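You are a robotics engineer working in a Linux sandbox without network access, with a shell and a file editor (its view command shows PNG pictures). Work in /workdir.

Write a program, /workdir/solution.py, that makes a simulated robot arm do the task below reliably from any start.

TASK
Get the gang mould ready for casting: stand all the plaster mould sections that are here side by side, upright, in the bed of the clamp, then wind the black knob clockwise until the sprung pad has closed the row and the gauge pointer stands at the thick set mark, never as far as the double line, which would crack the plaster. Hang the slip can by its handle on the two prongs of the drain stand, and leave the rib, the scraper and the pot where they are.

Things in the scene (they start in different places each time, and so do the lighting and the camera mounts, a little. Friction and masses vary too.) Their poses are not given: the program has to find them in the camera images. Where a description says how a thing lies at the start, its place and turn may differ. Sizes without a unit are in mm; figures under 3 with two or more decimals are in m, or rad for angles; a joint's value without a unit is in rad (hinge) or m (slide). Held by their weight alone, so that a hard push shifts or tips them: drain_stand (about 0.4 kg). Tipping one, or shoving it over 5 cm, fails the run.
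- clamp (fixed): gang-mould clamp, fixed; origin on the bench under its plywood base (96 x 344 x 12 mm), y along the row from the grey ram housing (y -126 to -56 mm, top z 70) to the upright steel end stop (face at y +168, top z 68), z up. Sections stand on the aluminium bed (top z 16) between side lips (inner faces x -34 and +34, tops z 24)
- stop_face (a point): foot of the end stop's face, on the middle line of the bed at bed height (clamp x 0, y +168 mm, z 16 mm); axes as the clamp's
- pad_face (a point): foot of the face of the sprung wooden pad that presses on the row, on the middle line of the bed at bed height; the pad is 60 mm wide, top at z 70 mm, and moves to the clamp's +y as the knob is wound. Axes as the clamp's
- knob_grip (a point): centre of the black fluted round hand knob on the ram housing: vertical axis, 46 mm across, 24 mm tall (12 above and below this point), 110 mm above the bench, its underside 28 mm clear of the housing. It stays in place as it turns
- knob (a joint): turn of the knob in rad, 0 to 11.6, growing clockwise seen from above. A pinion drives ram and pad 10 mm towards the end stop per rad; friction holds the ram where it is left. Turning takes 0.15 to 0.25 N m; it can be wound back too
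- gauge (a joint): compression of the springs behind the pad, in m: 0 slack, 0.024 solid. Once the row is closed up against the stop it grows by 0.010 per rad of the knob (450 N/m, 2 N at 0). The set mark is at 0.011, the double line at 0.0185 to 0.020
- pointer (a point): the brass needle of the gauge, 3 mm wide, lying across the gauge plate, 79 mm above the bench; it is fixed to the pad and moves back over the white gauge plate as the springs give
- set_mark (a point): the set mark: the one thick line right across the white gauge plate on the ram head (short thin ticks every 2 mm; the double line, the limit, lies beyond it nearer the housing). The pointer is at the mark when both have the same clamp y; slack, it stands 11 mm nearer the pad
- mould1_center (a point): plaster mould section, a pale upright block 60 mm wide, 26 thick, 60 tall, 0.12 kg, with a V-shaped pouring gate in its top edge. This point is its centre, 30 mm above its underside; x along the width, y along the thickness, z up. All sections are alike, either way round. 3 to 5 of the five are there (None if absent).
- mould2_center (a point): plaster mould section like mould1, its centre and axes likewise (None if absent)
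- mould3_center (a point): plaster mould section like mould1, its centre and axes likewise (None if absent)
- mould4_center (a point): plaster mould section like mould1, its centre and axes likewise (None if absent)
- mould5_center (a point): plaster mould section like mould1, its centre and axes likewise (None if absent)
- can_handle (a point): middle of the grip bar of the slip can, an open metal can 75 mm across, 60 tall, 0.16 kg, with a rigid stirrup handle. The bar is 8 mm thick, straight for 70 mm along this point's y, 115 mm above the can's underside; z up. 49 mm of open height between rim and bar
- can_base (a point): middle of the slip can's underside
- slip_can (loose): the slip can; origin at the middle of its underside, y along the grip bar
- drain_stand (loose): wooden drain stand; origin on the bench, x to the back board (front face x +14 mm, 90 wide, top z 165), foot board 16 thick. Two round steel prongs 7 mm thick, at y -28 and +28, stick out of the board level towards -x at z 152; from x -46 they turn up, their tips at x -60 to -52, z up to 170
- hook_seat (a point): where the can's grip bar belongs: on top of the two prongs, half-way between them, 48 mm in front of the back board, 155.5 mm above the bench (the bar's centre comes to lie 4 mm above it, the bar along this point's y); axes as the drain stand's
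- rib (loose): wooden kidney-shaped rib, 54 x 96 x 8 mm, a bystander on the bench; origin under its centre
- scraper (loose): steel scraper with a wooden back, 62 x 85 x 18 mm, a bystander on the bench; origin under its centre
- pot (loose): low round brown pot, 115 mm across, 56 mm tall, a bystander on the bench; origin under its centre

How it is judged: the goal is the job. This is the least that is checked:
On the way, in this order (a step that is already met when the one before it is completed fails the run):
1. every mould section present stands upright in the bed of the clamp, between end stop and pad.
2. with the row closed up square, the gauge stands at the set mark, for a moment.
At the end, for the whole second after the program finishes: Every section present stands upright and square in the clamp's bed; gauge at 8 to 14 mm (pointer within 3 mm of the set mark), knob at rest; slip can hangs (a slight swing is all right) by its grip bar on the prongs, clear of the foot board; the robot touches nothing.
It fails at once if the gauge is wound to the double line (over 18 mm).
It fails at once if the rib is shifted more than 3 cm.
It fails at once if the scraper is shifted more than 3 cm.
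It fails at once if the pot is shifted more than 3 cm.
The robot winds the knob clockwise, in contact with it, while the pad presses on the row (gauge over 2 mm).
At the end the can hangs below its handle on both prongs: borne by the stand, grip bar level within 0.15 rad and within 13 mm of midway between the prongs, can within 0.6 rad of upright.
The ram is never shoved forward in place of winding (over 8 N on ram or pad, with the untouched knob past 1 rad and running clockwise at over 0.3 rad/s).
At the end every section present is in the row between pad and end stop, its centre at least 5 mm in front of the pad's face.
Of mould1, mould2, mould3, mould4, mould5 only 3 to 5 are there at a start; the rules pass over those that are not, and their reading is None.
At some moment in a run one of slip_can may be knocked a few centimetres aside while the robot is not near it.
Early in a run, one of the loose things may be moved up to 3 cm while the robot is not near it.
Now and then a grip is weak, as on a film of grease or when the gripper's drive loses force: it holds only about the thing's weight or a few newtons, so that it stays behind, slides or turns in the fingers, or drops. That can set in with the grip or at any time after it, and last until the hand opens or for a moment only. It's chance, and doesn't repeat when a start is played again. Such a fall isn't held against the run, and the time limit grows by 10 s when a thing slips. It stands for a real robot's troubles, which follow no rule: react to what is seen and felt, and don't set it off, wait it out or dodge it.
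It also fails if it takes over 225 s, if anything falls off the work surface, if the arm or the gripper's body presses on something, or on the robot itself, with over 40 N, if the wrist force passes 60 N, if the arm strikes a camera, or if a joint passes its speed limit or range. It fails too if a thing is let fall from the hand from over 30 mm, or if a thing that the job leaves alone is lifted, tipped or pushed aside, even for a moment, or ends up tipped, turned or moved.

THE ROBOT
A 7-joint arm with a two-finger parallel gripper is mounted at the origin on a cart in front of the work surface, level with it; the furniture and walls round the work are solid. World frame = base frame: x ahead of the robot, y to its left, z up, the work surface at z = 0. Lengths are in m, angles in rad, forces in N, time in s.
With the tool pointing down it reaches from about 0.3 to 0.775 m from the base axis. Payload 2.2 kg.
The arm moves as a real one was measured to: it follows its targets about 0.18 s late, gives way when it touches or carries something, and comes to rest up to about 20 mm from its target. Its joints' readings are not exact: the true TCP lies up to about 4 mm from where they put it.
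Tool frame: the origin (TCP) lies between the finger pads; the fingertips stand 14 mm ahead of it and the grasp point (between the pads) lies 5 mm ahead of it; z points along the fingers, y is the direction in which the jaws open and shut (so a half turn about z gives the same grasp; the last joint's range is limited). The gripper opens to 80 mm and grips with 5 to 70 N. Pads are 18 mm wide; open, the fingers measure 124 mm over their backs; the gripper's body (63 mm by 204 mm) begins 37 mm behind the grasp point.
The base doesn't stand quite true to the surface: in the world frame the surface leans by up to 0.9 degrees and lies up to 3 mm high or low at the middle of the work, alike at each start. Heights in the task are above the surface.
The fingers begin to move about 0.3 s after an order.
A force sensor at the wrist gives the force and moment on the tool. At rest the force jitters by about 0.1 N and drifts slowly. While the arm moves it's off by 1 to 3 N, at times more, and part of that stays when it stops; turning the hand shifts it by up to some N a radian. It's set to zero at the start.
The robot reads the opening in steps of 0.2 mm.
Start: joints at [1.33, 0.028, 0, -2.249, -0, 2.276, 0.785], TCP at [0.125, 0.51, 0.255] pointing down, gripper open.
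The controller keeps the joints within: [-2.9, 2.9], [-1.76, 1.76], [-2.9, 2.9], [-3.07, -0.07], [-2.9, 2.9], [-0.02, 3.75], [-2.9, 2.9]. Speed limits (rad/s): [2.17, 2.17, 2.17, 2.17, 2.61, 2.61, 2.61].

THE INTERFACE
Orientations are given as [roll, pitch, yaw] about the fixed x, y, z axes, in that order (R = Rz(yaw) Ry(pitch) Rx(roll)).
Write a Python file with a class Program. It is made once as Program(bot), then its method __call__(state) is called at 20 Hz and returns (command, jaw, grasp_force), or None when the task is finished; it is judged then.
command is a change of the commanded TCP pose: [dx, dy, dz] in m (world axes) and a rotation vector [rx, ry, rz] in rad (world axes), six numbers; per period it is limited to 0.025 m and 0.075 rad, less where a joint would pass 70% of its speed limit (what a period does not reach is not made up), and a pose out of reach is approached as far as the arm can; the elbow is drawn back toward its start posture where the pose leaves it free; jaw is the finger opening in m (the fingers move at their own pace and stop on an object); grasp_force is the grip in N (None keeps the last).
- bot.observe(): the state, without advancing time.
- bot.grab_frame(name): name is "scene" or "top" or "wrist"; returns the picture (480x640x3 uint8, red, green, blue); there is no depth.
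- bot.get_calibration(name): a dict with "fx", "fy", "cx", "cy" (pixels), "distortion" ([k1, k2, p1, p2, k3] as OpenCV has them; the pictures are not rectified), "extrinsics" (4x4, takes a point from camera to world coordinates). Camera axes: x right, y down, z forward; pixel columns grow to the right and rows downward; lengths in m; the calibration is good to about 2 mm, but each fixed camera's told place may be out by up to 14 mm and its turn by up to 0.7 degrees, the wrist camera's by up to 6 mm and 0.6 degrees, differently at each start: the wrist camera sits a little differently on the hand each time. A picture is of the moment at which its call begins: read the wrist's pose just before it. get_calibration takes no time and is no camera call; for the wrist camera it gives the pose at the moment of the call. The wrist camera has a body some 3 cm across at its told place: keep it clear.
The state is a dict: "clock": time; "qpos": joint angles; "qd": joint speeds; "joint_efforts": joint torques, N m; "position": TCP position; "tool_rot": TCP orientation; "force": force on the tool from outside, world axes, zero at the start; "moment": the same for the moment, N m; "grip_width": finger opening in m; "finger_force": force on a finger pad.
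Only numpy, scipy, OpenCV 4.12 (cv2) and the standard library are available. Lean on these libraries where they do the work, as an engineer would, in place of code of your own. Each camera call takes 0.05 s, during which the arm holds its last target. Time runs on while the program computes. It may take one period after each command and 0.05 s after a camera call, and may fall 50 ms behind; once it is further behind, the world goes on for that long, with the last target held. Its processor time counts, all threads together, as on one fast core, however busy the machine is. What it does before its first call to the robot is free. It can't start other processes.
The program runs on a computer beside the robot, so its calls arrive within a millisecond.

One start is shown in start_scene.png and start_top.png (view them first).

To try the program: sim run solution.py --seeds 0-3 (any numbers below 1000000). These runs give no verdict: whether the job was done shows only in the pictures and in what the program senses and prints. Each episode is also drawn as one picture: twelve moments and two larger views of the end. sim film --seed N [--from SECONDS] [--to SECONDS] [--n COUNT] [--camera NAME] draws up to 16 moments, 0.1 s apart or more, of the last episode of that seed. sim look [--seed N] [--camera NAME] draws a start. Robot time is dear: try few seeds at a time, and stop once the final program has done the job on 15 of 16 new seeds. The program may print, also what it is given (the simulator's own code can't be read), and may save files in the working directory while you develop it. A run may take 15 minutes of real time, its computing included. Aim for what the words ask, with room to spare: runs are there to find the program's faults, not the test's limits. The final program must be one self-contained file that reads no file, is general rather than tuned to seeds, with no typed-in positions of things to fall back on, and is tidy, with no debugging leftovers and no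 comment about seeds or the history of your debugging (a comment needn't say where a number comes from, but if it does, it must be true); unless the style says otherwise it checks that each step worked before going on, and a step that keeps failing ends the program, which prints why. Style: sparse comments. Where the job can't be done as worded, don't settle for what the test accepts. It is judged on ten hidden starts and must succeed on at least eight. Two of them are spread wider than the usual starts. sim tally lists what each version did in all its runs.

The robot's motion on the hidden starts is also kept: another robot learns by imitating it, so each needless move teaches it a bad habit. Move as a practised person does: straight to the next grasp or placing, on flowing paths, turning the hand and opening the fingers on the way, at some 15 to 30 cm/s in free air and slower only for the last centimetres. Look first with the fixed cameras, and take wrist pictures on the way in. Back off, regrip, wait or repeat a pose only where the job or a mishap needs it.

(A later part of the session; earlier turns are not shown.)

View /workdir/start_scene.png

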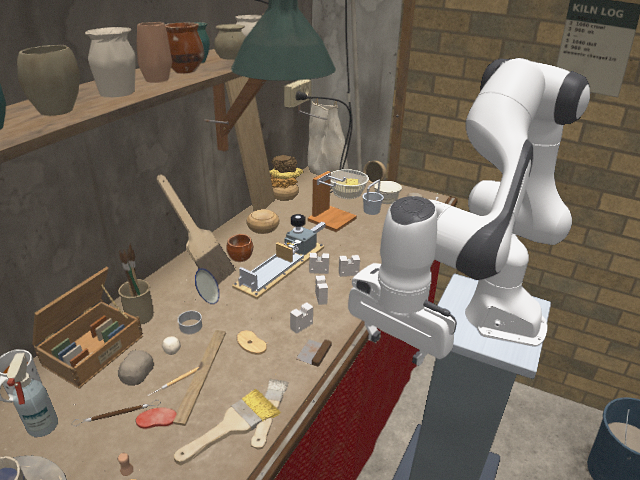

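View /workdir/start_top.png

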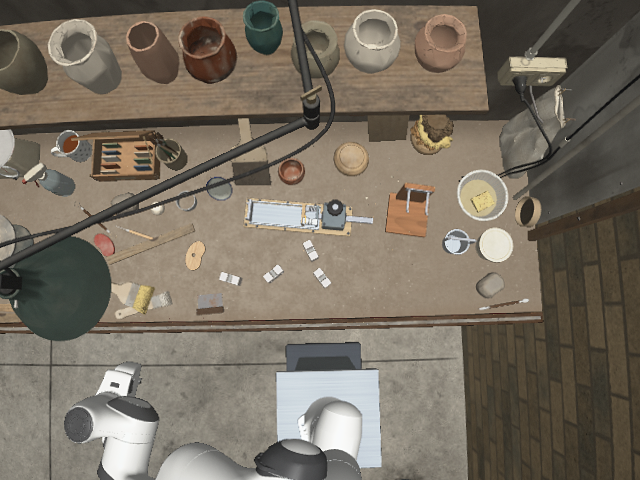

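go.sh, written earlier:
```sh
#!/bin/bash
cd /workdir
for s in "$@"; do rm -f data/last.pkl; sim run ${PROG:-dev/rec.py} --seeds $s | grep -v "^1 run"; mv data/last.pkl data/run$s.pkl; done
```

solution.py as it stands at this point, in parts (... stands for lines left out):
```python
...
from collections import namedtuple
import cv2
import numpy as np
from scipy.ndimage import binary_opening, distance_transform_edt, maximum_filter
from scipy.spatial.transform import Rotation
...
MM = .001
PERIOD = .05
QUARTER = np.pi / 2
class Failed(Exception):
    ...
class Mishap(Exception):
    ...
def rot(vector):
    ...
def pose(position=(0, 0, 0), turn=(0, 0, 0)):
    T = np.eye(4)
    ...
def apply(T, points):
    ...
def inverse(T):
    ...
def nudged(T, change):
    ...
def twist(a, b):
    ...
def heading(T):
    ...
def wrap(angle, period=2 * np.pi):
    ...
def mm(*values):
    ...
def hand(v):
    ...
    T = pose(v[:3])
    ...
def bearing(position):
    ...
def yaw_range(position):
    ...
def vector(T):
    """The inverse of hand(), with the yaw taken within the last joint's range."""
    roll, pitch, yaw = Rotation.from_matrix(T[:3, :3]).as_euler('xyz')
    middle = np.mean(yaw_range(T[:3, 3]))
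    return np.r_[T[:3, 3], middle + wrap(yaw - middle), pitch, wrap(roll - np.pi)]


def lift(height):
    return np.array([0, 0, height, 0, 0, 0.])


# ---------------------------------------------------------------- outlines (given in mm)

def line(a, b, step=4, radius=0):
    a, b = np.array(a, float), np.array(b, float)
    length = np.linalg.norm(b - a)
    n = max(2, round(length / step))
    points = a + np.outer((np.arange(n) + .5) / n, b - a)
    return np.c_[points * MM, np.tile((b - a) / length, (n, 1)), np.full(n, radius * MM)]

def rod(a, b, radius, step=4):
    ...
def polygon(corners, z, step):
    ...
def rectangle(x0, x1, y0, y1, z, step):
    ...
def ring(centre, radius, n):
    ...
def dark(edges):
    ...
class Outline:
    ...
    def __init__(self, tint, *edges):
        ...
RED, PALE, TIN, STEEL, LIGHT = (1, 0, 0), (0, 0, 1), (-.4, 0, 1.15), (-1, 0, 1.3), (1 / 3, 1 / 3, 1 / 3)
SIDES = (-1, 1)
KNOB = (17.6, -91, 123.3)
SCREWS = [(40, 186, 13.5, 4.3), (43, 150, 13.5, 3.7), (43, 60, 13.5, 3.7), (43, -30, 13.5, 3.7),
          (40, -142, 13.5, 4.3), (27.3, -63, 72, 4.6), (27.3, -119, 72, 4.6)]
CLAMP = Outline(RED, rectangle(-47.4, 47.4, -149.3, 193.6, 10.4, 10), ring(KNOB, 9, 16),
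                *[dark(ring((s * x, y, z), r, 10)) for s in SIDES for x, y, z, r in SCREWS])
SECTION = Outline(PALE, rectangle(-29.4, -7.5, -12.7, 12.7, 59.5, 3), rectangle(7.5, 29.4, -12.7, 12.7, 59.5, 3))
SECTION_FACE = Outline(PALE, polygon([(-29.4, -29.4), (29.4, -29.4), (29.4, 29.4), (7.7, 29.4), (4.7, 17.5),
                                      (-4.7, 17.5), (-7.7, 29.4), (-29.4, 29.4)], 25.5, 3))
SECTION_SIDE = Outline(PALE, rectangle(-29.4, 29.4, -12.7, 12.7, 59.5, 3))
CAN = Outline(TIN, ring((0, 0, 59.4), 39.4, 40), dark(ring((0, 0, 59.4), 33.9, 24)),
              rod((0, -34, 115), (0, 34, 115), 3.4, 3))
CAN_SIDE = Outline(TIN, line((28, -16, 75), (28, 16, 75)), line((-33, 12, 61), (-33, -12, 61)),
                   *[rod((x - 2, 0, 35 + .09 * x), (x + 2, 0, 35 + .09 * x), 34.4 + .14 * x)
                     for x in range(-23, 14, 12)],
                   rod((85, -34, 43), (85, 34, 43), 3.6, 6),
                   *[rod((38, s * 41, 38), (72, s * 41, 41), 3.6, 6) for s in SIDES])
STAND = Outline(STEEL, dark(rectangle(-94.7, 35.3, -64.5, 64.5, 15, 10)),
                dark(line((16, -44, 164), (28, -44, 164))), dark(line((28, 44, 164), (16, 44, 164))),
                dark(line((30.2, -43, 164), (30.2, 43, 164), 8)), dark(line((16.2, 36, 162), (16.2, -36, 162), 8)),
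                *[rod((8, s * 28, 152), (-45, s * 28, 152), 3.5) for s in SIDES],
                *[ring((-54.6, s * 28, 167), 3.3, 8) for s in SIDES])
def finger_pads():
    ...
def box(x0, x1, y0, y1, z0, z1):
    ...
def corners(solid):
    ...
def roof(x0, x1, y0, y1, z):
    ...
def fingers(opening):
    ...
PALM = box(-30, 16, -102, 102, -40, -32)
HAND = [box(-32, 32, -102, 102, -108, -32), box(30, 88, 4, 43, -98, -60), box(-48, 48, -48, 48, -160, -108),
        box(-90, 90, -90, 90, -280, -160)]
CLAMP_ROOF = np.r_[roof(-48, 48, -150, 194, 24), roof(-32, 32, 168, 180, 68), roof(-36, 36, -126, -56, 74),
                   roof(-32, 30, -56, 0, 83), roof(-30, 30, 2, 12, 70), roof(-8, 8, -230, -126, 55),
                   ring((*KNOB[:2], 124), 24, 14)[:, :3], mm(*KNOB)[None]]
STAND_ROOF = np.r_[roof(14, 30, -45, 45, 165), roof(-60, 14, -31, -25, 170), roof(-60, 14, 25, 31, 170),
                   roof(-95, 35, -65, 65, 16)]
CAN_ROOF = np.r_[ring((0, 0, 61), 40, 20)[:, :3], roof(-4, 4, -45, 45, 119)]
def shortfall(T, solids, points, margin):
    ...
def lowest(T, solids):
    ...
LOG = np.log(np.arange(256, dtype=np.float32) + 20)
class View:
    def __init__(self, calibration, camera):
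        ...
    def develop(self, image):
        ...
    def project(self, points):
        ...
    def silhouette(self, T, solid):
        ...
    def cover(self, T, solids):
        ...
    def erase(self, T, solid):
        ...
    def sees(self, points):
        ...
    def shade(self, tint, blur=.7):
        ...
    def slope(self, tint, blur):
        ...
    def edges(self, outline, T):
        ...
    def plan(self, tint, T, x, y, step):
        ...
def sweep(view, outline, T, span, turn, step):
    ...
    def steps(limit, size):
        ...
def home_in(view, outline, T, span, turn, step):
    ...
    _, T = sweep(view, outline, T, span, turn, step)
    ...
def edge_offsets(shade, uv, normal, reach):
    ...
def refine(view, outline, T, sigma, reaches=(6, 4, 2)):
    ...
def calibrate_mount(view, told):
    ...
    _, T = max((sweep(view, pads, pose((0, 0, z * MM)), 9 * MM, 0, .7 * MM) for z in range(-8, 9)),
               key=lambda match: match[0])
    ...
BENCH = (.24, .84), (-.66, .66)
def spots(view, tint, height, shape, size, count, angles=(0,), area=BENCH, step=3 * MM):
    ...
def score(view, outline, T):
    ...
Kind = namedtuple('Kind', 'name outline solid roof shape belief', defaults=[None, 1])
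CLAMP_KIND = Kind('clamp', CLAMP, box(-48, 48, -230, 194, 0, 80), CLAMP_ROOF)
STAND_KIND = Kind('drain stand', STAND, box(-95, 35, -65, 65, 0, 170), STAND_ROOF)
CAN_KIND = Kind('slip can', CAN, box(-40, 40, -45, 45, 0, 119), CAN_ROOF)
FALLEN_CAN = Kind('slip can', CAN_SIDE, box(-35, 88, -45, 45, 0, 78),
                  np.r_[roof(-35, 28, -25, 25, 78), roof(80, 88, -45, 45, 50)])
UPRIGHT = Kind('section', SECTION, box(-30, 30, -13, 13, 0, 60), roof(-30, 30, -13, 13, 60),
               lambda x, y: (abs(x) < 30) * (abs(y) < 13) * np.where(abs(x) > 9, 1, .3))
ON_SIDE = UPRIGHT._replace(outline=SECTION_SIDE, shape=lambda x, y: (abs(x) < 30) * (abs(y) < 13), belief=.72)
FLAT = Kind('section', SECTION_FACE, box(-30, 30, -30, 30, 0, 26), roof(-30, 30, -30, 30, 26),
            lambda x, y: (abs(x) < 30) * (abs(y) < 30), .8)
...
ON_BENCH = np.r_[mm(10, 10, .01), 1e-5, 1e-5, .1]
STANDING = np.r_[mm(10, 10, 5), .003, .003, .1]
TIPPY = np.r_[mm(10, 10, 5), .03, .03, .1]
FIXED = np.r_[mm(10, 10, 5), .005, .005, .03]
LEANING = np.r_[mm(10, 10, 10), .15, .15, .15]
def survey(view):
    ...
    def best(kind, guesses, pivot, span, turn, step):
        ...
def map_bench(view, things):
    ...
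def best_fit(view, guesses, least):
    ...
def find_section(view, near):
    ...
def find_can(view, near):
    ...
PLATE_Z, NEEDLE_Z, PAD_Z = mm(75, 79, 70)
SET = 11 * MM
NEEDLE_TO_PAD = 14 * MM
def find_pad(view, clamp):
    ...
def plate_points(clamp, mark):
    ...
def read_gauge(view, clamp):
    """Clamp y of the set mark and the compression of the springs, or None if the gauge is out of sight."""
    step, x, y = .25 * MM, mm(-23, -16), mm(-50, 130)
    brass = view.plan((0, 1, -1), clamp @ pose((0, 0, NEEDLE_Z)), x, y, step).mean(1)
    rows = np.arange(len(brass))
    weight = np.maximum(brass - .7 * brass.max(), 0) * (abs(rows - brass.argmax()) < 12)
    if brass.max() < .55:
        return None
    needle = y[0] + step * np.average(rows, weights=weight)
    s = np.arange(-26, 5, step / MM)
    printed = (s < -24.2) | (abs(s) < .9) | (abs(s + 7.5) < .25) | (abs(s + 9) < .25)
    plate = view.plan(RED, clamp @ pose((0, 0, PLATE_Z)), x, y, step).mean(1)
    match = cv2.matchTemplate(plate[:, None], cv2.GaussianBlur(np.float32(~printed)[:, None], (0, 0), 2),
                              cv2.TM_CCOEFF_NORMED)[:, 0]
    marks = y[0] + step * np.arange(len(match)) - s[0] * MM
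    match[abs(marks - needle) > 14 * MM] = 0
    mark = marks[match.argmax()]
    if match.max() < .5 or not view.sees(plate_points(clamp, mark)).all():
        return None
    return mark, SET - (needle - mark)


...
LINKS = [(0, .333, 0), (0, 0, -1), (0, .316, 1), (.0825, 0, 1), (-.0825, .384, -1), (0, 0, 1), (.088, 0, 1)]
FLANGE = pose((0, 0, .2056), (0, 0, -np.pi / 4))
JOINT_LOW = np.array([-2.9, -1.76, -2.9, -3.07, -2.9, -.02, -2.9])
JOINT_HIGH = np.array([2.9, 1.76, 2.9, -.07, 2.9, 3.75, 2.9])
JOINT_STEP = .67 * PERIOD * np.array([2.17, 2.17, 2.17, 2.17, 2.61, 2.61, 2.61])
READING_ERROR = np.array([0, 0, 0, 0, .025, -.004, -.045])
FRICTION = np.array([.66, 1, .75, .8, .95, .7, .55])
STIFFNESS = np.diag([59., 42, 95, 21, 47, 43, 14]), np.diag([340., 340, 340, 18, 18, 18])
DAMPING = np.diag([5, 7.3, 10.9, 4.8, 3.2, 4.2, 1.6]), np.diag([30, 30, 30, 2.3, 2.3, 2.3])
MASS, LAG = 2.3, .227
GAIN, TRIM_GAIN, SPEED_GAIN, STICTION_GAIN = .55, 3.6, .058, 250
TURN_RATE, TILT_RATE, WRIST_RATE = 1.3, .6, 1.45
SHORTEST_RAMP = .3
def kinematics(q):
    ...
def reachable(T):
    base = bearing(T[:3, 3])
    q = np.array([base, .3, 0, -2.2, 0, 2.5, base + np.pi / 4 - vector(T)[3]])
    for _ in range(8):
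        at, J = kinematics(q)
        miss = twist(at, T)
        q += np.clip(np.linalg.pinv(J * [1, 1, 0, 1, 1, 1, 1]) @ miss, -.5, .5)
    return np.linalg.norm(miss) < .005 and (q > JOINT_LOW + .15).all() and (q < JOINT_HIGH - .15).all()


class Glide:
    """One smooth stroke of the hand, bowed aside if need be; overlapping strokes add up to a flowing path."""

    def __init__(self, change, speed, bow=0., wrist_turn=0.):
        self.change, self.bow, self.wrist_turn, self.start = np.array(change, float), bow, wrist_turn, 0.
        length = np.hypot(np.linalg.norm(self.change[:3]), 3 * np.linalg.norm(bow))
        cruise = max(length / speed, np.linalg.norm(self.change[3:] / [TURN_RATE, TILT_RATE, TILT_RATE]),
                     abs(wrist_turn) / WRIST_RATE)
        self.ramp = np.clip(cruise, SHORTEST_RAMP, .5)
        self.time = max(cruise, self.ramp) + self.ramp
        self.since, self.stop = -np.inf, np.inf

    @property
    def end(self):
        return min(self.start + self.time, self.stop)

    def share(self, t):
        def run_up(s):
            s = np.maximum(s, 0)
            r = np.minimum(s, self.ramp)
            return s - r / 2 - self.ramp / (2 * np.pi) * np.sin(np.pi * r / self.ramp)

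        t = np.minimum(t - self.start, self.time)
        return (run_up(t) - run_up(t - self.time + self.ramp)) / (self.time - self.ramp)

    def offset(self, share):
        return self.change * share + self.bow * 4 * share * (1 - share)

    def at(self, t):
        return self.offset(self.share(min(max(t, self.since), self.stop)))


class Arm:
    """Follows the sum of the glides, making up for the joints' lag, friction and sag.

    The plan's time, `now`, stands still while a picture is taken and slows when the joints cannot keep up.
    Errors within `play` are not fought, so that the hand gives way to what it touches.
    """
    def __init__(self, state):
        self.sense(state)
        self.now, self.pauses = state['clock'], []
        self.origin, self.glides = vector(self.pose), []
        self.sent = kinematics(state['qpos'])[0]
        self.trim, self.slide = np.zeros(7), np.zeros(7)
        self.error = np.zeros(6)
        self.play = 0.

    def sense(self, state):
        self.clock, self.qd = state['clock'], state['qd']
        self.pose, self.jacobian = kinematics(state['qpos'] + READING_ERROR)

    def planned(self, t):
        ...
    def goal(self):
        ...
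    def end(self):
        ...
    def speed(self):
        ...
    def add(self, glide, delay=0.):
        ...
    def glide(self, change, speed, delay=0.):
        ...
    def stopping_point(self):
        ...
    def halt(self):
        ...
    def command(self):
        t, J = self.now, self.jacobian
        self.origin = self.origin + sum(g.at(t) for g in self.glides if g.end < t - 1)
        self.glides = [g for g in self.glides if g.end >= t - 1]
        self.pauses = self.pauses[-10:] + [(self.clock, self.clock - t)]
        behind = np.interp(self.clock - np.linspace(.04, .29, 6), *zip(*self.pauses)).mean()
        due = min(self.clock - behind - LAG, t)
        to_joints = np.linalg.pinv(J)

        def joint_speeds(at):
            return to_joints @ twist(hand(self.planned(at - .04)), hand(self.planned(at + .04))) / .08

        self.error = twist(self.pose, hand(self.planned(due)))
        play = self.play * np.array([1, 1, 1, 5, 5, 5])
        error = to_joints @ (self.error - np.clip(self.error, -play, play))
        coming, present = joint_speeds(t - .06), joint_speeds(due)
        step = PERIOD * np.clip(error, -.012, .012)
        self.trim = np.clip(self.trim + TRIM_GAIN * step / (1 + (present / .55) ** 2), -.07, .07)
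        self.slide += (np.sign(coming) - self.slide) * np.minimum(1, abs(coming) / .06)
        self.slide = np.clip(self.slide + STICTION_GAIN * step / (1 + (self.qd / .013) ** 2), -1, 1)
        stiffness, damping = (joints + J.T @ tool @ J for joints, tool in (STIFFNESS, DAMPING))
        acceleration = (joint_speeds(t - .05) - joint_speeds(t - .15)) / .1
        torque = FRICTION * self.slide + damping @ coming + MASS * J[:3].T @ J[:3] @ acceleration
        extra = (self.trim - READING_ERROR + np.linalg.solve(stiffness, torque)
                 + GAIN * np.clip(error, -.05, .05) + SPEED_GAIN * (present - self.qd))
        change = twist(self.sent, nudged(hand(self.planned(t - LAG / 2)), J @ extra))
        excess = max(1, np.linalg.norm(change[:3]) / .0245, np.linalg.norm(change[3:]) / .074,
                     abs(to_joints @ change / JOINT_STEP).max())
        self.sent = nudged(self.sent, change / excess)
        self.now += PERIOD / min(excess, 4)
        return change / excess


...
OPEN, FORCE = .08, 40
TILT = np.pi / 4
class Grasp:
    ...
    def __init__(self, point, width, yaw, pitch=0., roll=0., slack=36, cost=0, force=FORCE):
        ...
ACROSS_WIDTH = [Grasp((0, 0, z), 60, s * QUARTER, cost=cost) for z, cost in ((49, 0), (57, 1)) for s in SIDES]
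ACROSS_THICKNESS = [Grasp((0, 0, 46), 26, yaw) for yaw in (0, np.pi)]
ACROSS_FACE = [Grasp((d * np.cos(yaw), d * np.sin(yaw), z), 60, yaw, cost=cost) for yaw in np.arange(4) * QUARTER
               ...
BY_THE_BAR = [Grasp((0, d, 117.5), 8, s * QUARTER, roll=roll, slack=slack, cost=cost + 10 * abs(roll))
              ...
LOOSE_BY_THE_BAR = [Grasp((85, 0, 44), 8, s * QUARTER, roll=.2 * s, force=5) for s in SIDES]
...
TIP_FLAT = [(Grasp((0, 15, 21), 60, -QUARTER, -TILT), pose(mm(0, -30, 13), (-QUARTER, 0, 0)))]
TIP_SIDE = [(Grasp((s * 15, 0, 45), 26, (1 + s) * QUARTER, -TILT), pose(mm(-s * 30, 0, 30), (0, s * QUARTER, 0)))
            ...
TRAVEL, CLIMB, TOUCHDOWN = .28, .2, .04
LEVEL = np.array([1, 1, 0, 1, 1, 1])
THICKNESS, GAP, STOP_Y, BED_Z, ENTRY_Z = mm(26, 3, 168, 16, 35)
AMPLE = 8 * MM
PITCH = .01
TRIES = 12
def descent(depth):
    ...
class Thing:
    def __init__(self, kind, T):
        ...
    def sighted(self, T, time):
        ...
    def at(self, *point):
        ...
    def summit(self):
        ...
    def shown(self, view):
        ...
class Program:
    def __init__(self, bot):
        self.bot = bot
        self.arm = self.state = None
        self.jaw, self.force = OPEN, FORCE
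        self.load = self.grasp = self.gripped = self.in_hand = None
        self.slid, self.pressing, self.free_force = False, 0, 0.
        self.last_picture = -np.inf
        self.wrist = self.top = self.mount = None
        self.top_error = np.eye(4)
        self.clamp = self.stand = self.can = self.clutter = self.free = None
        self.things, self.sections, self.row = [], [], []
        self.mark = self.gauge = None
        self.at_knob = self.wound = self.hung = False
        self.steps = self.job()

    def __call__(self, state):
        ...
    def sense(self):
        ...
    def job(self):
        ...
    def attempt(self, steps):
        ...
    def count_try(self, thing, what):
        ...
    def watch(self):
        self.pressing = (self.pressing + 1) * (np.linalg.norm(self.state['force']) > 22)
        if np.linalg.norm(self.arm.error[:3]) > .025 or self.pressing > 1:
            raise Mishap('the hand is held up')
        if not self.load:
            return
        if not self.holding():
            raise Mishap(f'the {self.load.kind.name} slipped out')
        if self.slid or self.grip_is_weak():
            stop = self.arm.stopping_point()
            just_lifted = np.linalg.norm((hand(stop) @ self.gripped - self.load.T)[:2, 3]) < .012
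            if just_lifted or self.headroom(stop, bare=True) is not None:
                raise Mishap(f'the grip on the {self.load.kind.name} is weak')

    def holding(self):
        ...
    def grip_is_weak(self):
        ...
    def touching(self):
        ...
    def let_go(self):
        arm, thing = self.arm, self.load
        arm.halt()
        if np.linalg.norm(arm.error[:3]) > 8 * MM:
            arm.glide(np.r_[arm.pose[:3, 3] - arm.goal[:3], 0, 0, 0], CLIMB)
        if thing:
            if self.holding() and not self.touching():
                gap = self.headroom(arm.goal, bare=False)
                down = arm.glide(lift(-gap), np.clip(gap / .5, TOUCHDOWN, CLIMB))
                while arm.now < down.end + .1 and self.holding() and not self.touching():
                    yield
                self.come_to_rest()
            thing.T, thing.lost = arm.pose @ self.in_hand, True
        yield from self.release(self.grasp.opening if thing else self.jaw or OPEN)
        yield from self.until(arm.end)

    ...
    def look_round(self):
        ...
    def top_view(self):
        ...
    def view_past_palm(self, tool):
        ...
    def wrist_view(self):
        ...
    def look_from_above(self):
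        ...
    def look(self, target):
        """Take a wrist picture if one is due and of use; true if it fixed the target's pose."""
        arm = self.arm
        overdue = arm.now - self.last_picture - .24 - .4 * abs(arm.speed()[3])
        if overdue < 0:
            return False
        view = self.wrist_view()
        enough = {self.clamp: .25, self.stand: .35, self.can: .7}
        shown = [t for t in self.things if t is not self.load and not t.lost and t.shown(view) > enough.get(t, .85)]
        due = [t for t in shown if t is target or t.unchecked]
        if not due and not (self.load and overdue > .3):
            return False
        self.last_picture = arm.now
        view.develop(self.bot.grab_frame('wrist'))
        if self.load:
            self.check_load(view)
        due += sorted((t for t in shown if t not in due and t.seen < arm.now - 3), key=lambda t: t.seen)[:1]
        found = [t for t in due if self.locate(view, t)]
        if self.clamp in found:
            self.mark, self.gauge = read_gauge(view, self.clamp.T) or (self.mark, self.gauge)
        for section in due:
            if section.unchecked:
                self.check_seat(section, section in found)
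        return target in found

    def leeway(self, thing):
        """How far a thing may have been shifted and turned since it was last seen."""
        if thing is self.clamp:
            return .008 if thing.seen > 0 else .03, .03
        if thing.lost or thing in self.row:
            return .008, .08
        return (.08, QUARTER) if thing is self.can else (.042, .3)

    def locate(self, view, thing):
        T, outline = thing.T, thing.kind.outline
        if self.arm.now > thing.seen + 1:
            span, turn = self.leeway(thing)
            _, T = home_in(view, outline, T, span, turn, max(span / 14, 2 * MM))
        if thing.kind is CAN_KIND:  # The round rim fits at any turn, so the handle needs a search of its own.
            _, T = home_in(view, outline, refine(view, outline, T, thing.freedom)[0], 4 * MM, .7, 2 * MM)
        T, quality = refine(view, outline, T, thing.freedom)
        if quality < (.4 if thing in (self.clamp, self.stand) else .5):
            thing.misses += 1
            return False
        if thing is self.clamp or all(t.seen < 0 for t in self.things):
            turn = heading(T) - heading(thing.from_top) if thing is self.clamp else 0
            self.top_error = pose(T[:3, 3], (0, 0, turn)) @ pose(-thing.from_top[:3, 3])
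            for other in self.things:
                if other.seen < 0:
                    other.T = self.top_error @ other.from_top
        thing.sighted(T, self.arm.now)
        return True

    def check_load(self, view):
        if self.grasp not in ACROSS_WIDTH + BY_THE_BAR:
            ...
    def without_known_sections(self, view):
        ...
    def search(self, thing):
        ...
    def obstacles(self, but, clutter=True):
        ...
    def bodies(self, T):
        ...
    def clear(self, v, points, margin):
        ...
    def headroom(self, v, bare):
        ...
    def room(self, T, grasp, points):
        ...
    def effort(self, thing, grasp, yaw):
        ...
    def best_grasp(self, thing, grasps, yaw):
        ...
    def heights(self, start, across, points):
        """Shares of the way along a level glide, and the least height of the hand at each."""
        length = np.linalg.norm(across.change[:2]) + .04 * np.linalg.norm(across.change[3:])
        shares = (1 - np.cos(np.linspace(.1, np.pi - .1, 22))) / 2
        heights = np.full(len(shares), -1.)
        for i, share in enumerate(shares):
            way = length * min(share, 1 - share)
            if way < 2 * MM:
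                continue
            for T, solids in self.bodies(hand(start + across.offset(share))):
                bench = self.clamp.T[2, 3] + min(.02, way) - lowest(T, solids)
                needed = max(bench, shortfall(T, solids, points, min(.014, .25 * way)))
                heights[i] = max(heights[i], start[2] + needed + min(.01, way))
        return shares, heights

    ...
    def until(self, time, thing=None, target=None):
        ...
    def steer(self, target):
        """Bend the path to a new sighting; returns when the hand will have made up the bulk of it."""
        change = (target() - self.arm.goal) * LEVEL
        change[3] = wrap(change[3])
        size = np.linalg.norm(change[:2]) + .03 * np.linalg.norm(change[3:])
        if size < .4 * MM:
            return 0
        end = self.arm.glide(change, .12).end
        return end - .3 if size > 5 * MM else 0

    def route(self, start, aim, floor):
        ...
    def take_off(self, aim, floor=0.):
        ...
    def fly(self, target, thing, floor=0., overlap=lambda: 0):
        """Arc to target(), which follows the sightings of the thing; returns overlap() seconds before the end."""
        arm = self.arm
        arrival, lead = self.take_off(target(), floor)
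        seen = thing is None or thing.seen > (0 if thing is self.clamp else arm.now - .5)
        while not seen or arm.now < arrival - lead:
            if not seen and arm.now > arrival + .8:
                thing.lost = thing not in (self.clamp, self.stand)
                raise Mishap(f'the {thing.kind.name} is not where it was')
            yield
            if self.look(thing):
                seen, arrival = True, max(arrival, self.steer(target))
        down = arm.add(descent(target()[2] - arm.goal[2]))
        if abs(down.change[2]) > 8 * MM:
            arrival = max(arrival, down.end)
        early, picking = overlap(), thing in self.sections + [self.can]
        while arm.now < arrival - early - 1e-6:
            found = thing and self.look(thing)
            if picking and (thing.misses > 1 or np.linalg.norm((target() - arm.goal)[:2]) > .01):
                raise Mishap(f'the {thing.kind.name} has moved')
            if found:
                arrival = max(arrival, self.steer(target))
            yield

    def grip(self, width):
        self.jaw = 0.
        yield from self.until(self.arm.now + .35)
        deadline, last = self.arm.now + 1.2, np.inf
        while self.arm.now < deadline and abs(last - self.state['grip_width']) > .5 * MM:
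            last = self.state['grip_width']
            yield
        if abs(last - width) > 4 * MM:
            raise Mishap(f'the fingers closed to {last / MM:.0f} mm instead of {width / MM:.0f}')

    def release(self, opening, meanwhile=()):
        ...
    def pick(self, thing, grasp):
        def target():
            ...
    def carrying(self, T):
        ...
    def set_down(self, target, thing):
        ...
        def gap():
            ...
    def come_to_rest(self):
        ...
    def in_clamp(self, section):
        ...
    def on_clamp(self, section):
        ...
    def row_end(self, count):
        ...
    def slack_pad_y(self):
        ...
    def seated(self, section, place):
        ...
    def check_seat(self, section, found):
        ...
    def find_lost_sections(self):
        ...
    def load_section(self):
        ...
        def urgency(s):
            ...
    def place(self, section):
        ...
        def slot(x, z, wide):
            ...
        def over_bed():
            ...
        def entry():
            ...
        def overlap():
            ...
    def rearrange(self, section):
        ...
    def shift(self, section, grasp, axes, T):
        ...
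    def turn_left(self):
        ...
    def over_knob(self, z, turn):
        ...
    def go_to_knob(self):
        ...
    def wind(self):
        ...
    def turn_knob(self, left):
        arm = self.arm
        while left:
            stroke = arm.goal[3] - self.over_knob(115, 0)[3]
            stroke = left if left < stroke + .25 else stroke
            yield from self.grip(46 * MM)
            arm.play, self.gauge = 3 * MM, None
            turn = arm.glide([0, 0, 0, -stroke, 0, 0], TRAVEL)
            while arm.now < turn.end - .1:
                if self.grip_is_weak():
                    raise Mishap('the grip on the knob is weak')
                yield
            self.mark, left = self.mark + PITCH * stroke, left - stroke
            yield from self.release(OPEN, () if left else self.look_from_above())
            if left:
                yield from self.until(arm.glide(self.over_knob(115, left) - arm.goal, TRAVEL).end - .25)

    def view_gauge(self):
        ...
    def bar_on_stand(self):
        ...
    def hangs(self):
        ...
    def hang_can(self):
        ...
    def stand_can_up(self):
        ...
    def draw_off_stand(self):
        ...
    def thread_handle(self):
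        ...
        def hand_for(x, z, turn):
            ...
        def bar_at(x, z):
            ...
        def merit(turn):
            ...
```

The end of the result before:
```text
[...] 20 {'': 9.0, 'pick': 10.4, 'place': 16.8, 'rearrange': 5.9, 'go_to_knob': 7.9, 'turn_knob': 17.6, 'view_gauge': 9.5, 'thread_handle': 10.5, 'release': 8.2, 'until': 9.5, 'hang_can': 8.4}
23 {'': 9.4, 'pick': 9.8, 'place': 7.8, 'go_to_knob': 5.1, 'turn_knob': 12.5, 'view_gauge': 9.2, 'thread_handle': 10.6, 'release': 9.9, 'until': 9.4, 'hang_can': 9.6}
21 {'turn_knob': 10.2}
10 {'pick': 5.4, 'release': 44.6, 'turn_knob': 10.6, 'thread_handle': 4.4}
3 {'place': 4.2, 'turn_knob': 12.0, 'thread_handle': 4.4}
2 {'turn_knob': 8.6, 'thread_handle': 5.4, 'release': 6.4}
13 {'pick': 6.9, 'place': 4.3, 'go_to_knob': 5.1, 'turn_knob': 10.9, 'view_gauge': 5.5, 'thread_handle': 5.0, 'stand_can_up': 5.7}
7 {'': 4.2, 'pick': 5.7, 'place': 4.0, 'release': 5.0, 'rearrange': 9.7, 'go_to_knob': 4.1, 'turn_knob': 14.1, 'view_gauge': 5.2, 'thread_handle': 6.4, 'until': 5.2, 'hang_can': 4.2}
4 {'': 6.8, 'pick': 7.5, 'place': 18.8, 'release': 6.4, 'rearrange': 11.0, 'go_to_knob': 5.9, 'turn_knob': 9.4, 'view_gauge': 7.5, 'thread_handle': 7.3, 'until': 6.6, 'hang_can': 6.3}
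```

```bash
cd /workdir && python3 - <<'E'
import sys,pickle,numpy as np
sys.path.insert(0,'.')
for r in (12,19,11,5,14,9,20,23,21,10,3,2,13,7,4):
    log,_=pickle.load(open(f'data/run{r}.pkl','rb'));d={};b=np.zeros(3);p=0
    for l in log:
        k=l['stack'].split('/');k=k[1] if len(k)>1 else k[0]
        f=l['st']['force'];c=np.linalg.norm(f-b);b+=(f-b)*.03
        d[k]=max(d.get(k,(0,0)),(min(c,p),l['st']['clock']));p=c
    print(r,{k:(round(float(v[0]),1),round(v[1],1)) for k,v in d.items() if v[0]>5})
log,_=pickle.load(open(f'data/run10.pkl','rb'))
for l in log:
    if np.linalg.norm(l['st']['force'])>15: print(l['st']['clock'],l['st']['force'],l['stack'])
E
```

```text
12 {'pick': (15.7, 45.4), 'turn_knob': (5.7, 36.9), 'release': (24.0, 45.8), 'until': (14.9, 47.2)}
19 {'pick': (5.2, 53.1), 'release': (19.7, 30.3), 'turn_knob': (18.4, 30.2), 'until': (12.9, 30.4), 'view_gauge': (9.4, 51.9)}
11 {}
5 {}
14 {'turn_knob': (5.2, 40.2)}
9 {'turn_knob': (9.8, 28.9)}
20 {'turn_knob': (8.7, 30.7)}
23 {'turn_knob': (6.3, 39.2)}
21 {'turn_knob': (6.2, 31.9)}
10 {'turn_knob': (7.8, 38.9)}
3 {'turn_knob': (6.9, 41.2)}
2 {}
13 {'turn_knob': (6.8, 36.5), 'stand_can_up': (5.4, 79.0)}
7 {'turn_knob': (7.4, 50.8)}
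4 {'rearrange': (10.3, 48.3), 'turn_knob': (7.5, 59.4)}
20.375 [-13.75938528  -0.82508498  42.42158305] let_go/release
```

```bash
cd /workdir && python3 - <<'E'
exec(open('dev/ed.py').read())
rep("""CAN = Outline(TIN, ring((0, 0, 59.4), 39.4, 40), dark(ring((0, 0, 59.4), 33.9, 24)),
              rod((0, -34, 115), (0, 34, 115), 3.4, 3))
""","""BAR_EDGES = rod((0, -34, 115), (0, 34, 115), 3.4, 3)
BAR = Outline(TIN, BAR_EDGES)
CAN = Outline(TIN, ring((0, 0, 59.4), 39.4, 40), dark(ring((0, 0, 59.4), 33.9, 24)), BAR_EDGES)
""")
between("    def locate(self, view, thing):","        if thing is self.clamp or all(t.seen < 0","""    def locate(self, view, thing):
        T, outline = thing.T, thing.kind.outline
        stale = self.arm.now > thing.seen + 1
        thing.misses += 1
        if stale:
            span, turn = self.leeway(thing)
            _, T = home_in(view, outline, T, span, turn, max(span / 14, 2 * MM))
        if thing.kind is CAN_KIND:  # The round rim fits at any turn, so the handle needs a search of its own.
            match, turned = sweep(view, BAR, refine(view, outline, T, thing.freedom)[0], 2 * MM, QUARTER, 2 * MM)
            if match > .4:
                T = turned if turned[:3, 1] @ thing.T[:3, 1] > 0 else turned @ pose(turn=(0, 0, np.pi))
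            elif stale:
                return False
        T, quality = refine(view, outline, T, thing.freedom)
        if quality < (.4 if thing in (self.clamp, self.stand) else .5):
            return False
""")
# gauge plausibility
rep("""        if self.clamp in found:
            self.mark, self.gauge = read_gauge(view, self.clamp.T) or (self.mark, self.gauge)
""","""        reading = self.clamp in found and not self.load and read_gauge(view, self.clamp.T)
        if reading and (self.turned or abs(reading[1]) < 3 * MM):
            self.mark, self.gauge = reading
""")
rep("self.at_knob = self.wound = self.hung = False","self.at_knob = self.turned = self.wound = self.hung = False")
rep("arm.play, self.gauge = 3 * MM, None","arm.play, self.gauge, self.turned = 3 * MM, None, True")
rep("    match[abs(marks - needle) > 14 * MM] = 0\n","    match[abs(marks - needle + MM) > 13 * MM] = 0\n")
rep("""        change = (target() - self.arm.goal) * LEVEL
        change[3] = wrap(change[3])
""","""        change = (target() - self.arm.goal) * LEVEL
""")
# contact force
rep("""        self.sense(state)
        self.now, self.pauses""","""        self.force_drift = np.zeros(3)
        self.sense(state)
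        self.now, self.pauses""")
rep("""        self.clock, self.qd = state['clock'], state['qd']
""","""        self.clock, self.qd, self.push = state['clock'], state['qd'], state['force'] - self.force_drift
""")
rep("""        step = PERIOD * np.clip(error, -.012, .012)
""","""        self.force_drift = self.force_drift + .03 * self.push
        step = PERIOD * np.clip(error, -.012, .012) * (np.linalg.norm(self.push) < 6)
""")
rep("""    Errors within `play` are not fought, so that the hand gives way to what it touches.
""","""    Errors within `play` are not fought, nor is a firm `push`, so that the hand gives way to what it touches.
""")
rep("""(np.linalg.norm(self.state['force']) > 22)""","""(np.linalg.norm(self.arm.push) > (17 if self.arm.play else 11))""")
rep("""        if np.linalg.norm(arm.error[:3]) > 8 * MM:
            arm.glide(np.r_[arm.pose[:3, 3] - arm.goal[:3], 0, 0, 0], CLIMB)
""","""        if self.pressing or np.linalg.norm(arm.error[:3]) > 8 * MM:
            arm.glide(np.r_[arm.pose[:3, 3] + .4 * MM * arm.push - arm.goal[:3], 0, 0, 0], CLIMB)
            self.pressing = 0
""")
between("""            if self.look(thing):
                seen, arrival = True""","    def grip(self, width):","""            if self.look(thing):
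                seen, arrival = True, max(arrival, self.steer(target) + lead)
        picking = thing in self.sections + [self.can]
        if picking and self.room(hand(target()), self.grasp, self.obstacles(thing, clutter=False)) < 0:
            raise Mishap(f'the {thing.kind.name} needs another grasp')
        down = arm.add(descent(target()[2] - arm.goal[2]))
        if abs(down.change[2]) > 8 * MM:
            arrival = max(arrival, down.end)
        early = overlap()
        while arm.now < arrival - early - 1e-6:
            found = thing and self.look(thing)
            if picking and (thing.misses > 1 or reach_of(target() - arm.goal) > .012):
                raise Mishap(f'the {thing.kind.name} has moved')
            if found:
                arrival = max(arrival, self.steer(target))
            yield

""")
rep("""        size = np.linalg.norm(change[:2]) + .03 * np.linalg.norm(change[3:])
""","""        size = reach_of(change)
""")
rep("""        length = np.linalg.norm(across.change[:2]) + .04 * np.linalg.norm(across.change[3:])
""","""        length = reach_of(across.change)
""")
rep("""def lift(height):
    return np.array([0, 0, height, 0, 0, 0.])
""","""def lift(height):
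    return np.array([0, 0, height, 0, 0, 0.])


def reach_of(change):
    \"\"\"About how far a change of the hand's pose moves the fingers sideways.\"\"\"
    return np.linalg.norm(change[:2]) + .035 * np.linalg.norm(change[3:])
""")
save()
E
sed -i 's/reach_of/sideways/g' solution.py; sed -n '/    def locate/,/def check_load/p' solution.py; sed -n '/    def fly/,/def grip(/p' solution.py; dev/go.sh 12 19
```

```text
    def locate(self, view, thing):
        T, outline = thing.T, thing.kind.outline
        stale = self.arm.now > thing.seen + 1
        thing.misses += 1
        if stale:
            span, turn = self.leeway(thing)
            _, T = home_in(view, outline, T, span, turn, max(span / 14, 2 * MM))
        if thing.kind is CAN_KIND:  # The round rim fits at any turn, so the handle needs a search of its own.
            match, turned = sweep(view, BAR, refine(view, outline, T, thing.freedom)[0], 2 * MM, QUARTER, 2 * MM)
            if match > .4:
                T = turned if turned[:3, 1] @ thing.T[:3, 1] > 0 else turned @ pose(turn=(0, 0, np.pi))
            elif stale:
                return False
        T, quality = refine(view, outline, T, thing.freedom)
        if quality < (.4 if thing in (self.clamp, self.stand) else .5):
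            return False
        if thing is self.clamp or all(t.seen < 0 for t in self.things):
            turn = heading(T) - heading(thing.from_top) if thing is self.clamp else 0
            self.top_error = pose(T[:3, 3], (0, 0, turn)) @ pose(-thing.from_top[:3, 3])
            for other in self.things:
                if other.seen < 0:
                    other.T = self.top_error @ other.from_top
        thing.sighted(T, self.arm.now)
        return True

    def check_load(self, view):
    def fly(self, target, thing, floor=0., overlap=lambda: 0):
        """Arc to target(), which follows the sightings of the thing; returns overlap() seconds before the end."""
        arm = self.arm
        arrival, lead = self.take_off(target(), floor)
        seen = thing is None or thing.seen > (0 if thing is self.clamp else arm.now - .5)
        while not seen or arm.now < arrival - lead:
            if not seen and arm.now > arrival + .8:
                thing.lost = thing not in (self.clamp, self.stand)
                raise Mishap(f'the {thing.kind.name} is not where it was')
            yield
            if self.look(thing):
                seen, arrival = True, max(arrival, self.steer(target) + lead)
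        picking = thing in self.sections + [self.can]
        if picking and self.room(hand(target()), self.grasp, self.obstacles(thing, clutter=False)) < 0:
            raise Mishap(f'the {thing.kind.name} needs another grasp')
        down = arm.add(descent(target()[2] - arm.goal[2]))
        if abs(down.change[2]) > 8 * MM:
            arrival = max(arrival, down.end)
        early = overlap()
        while arm.now < arrival - early - 1e-6:
            found = thing and self.look(thing)
            if picking and (thing.misses > 1 or sideways(target() - arm.goal) > .012):
                raise Mishap(f'the {thing.kind.name} has moved')
            if found:
                arrival = max(arrival, self.steer(target))
            yield

    def grip(self, width):
seed 12: ran (51.93 s, 0.48 s of it while the program computed)
  peaks (forces smoothed over 0.04 s; joint_speed as a share of its limit): {'wrist_N': 7.65, 'joint_speed': 0.62}
  printed:
    Done: 5 sections clamped, gauge at 11.0 mm, can hung
seed 12 drawn, picture: /workdir/pics/film_53_12.png
seed 19: ran (57.16 s, 0.46 s of it while the program computed)
  peaks (forces smoothed over 0.04 s; joint_speed as a share of its limit): {'wrist_N': 7.62, 'joint_speed': 0.57}
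  printed:
    22.3 s: a section does not stand right in the bed
    Done: 3 sections clamped, gauge at 11.4 mm, can hung
seed 19 drawn, picture: /workdir/pics/film_54_19.png
```

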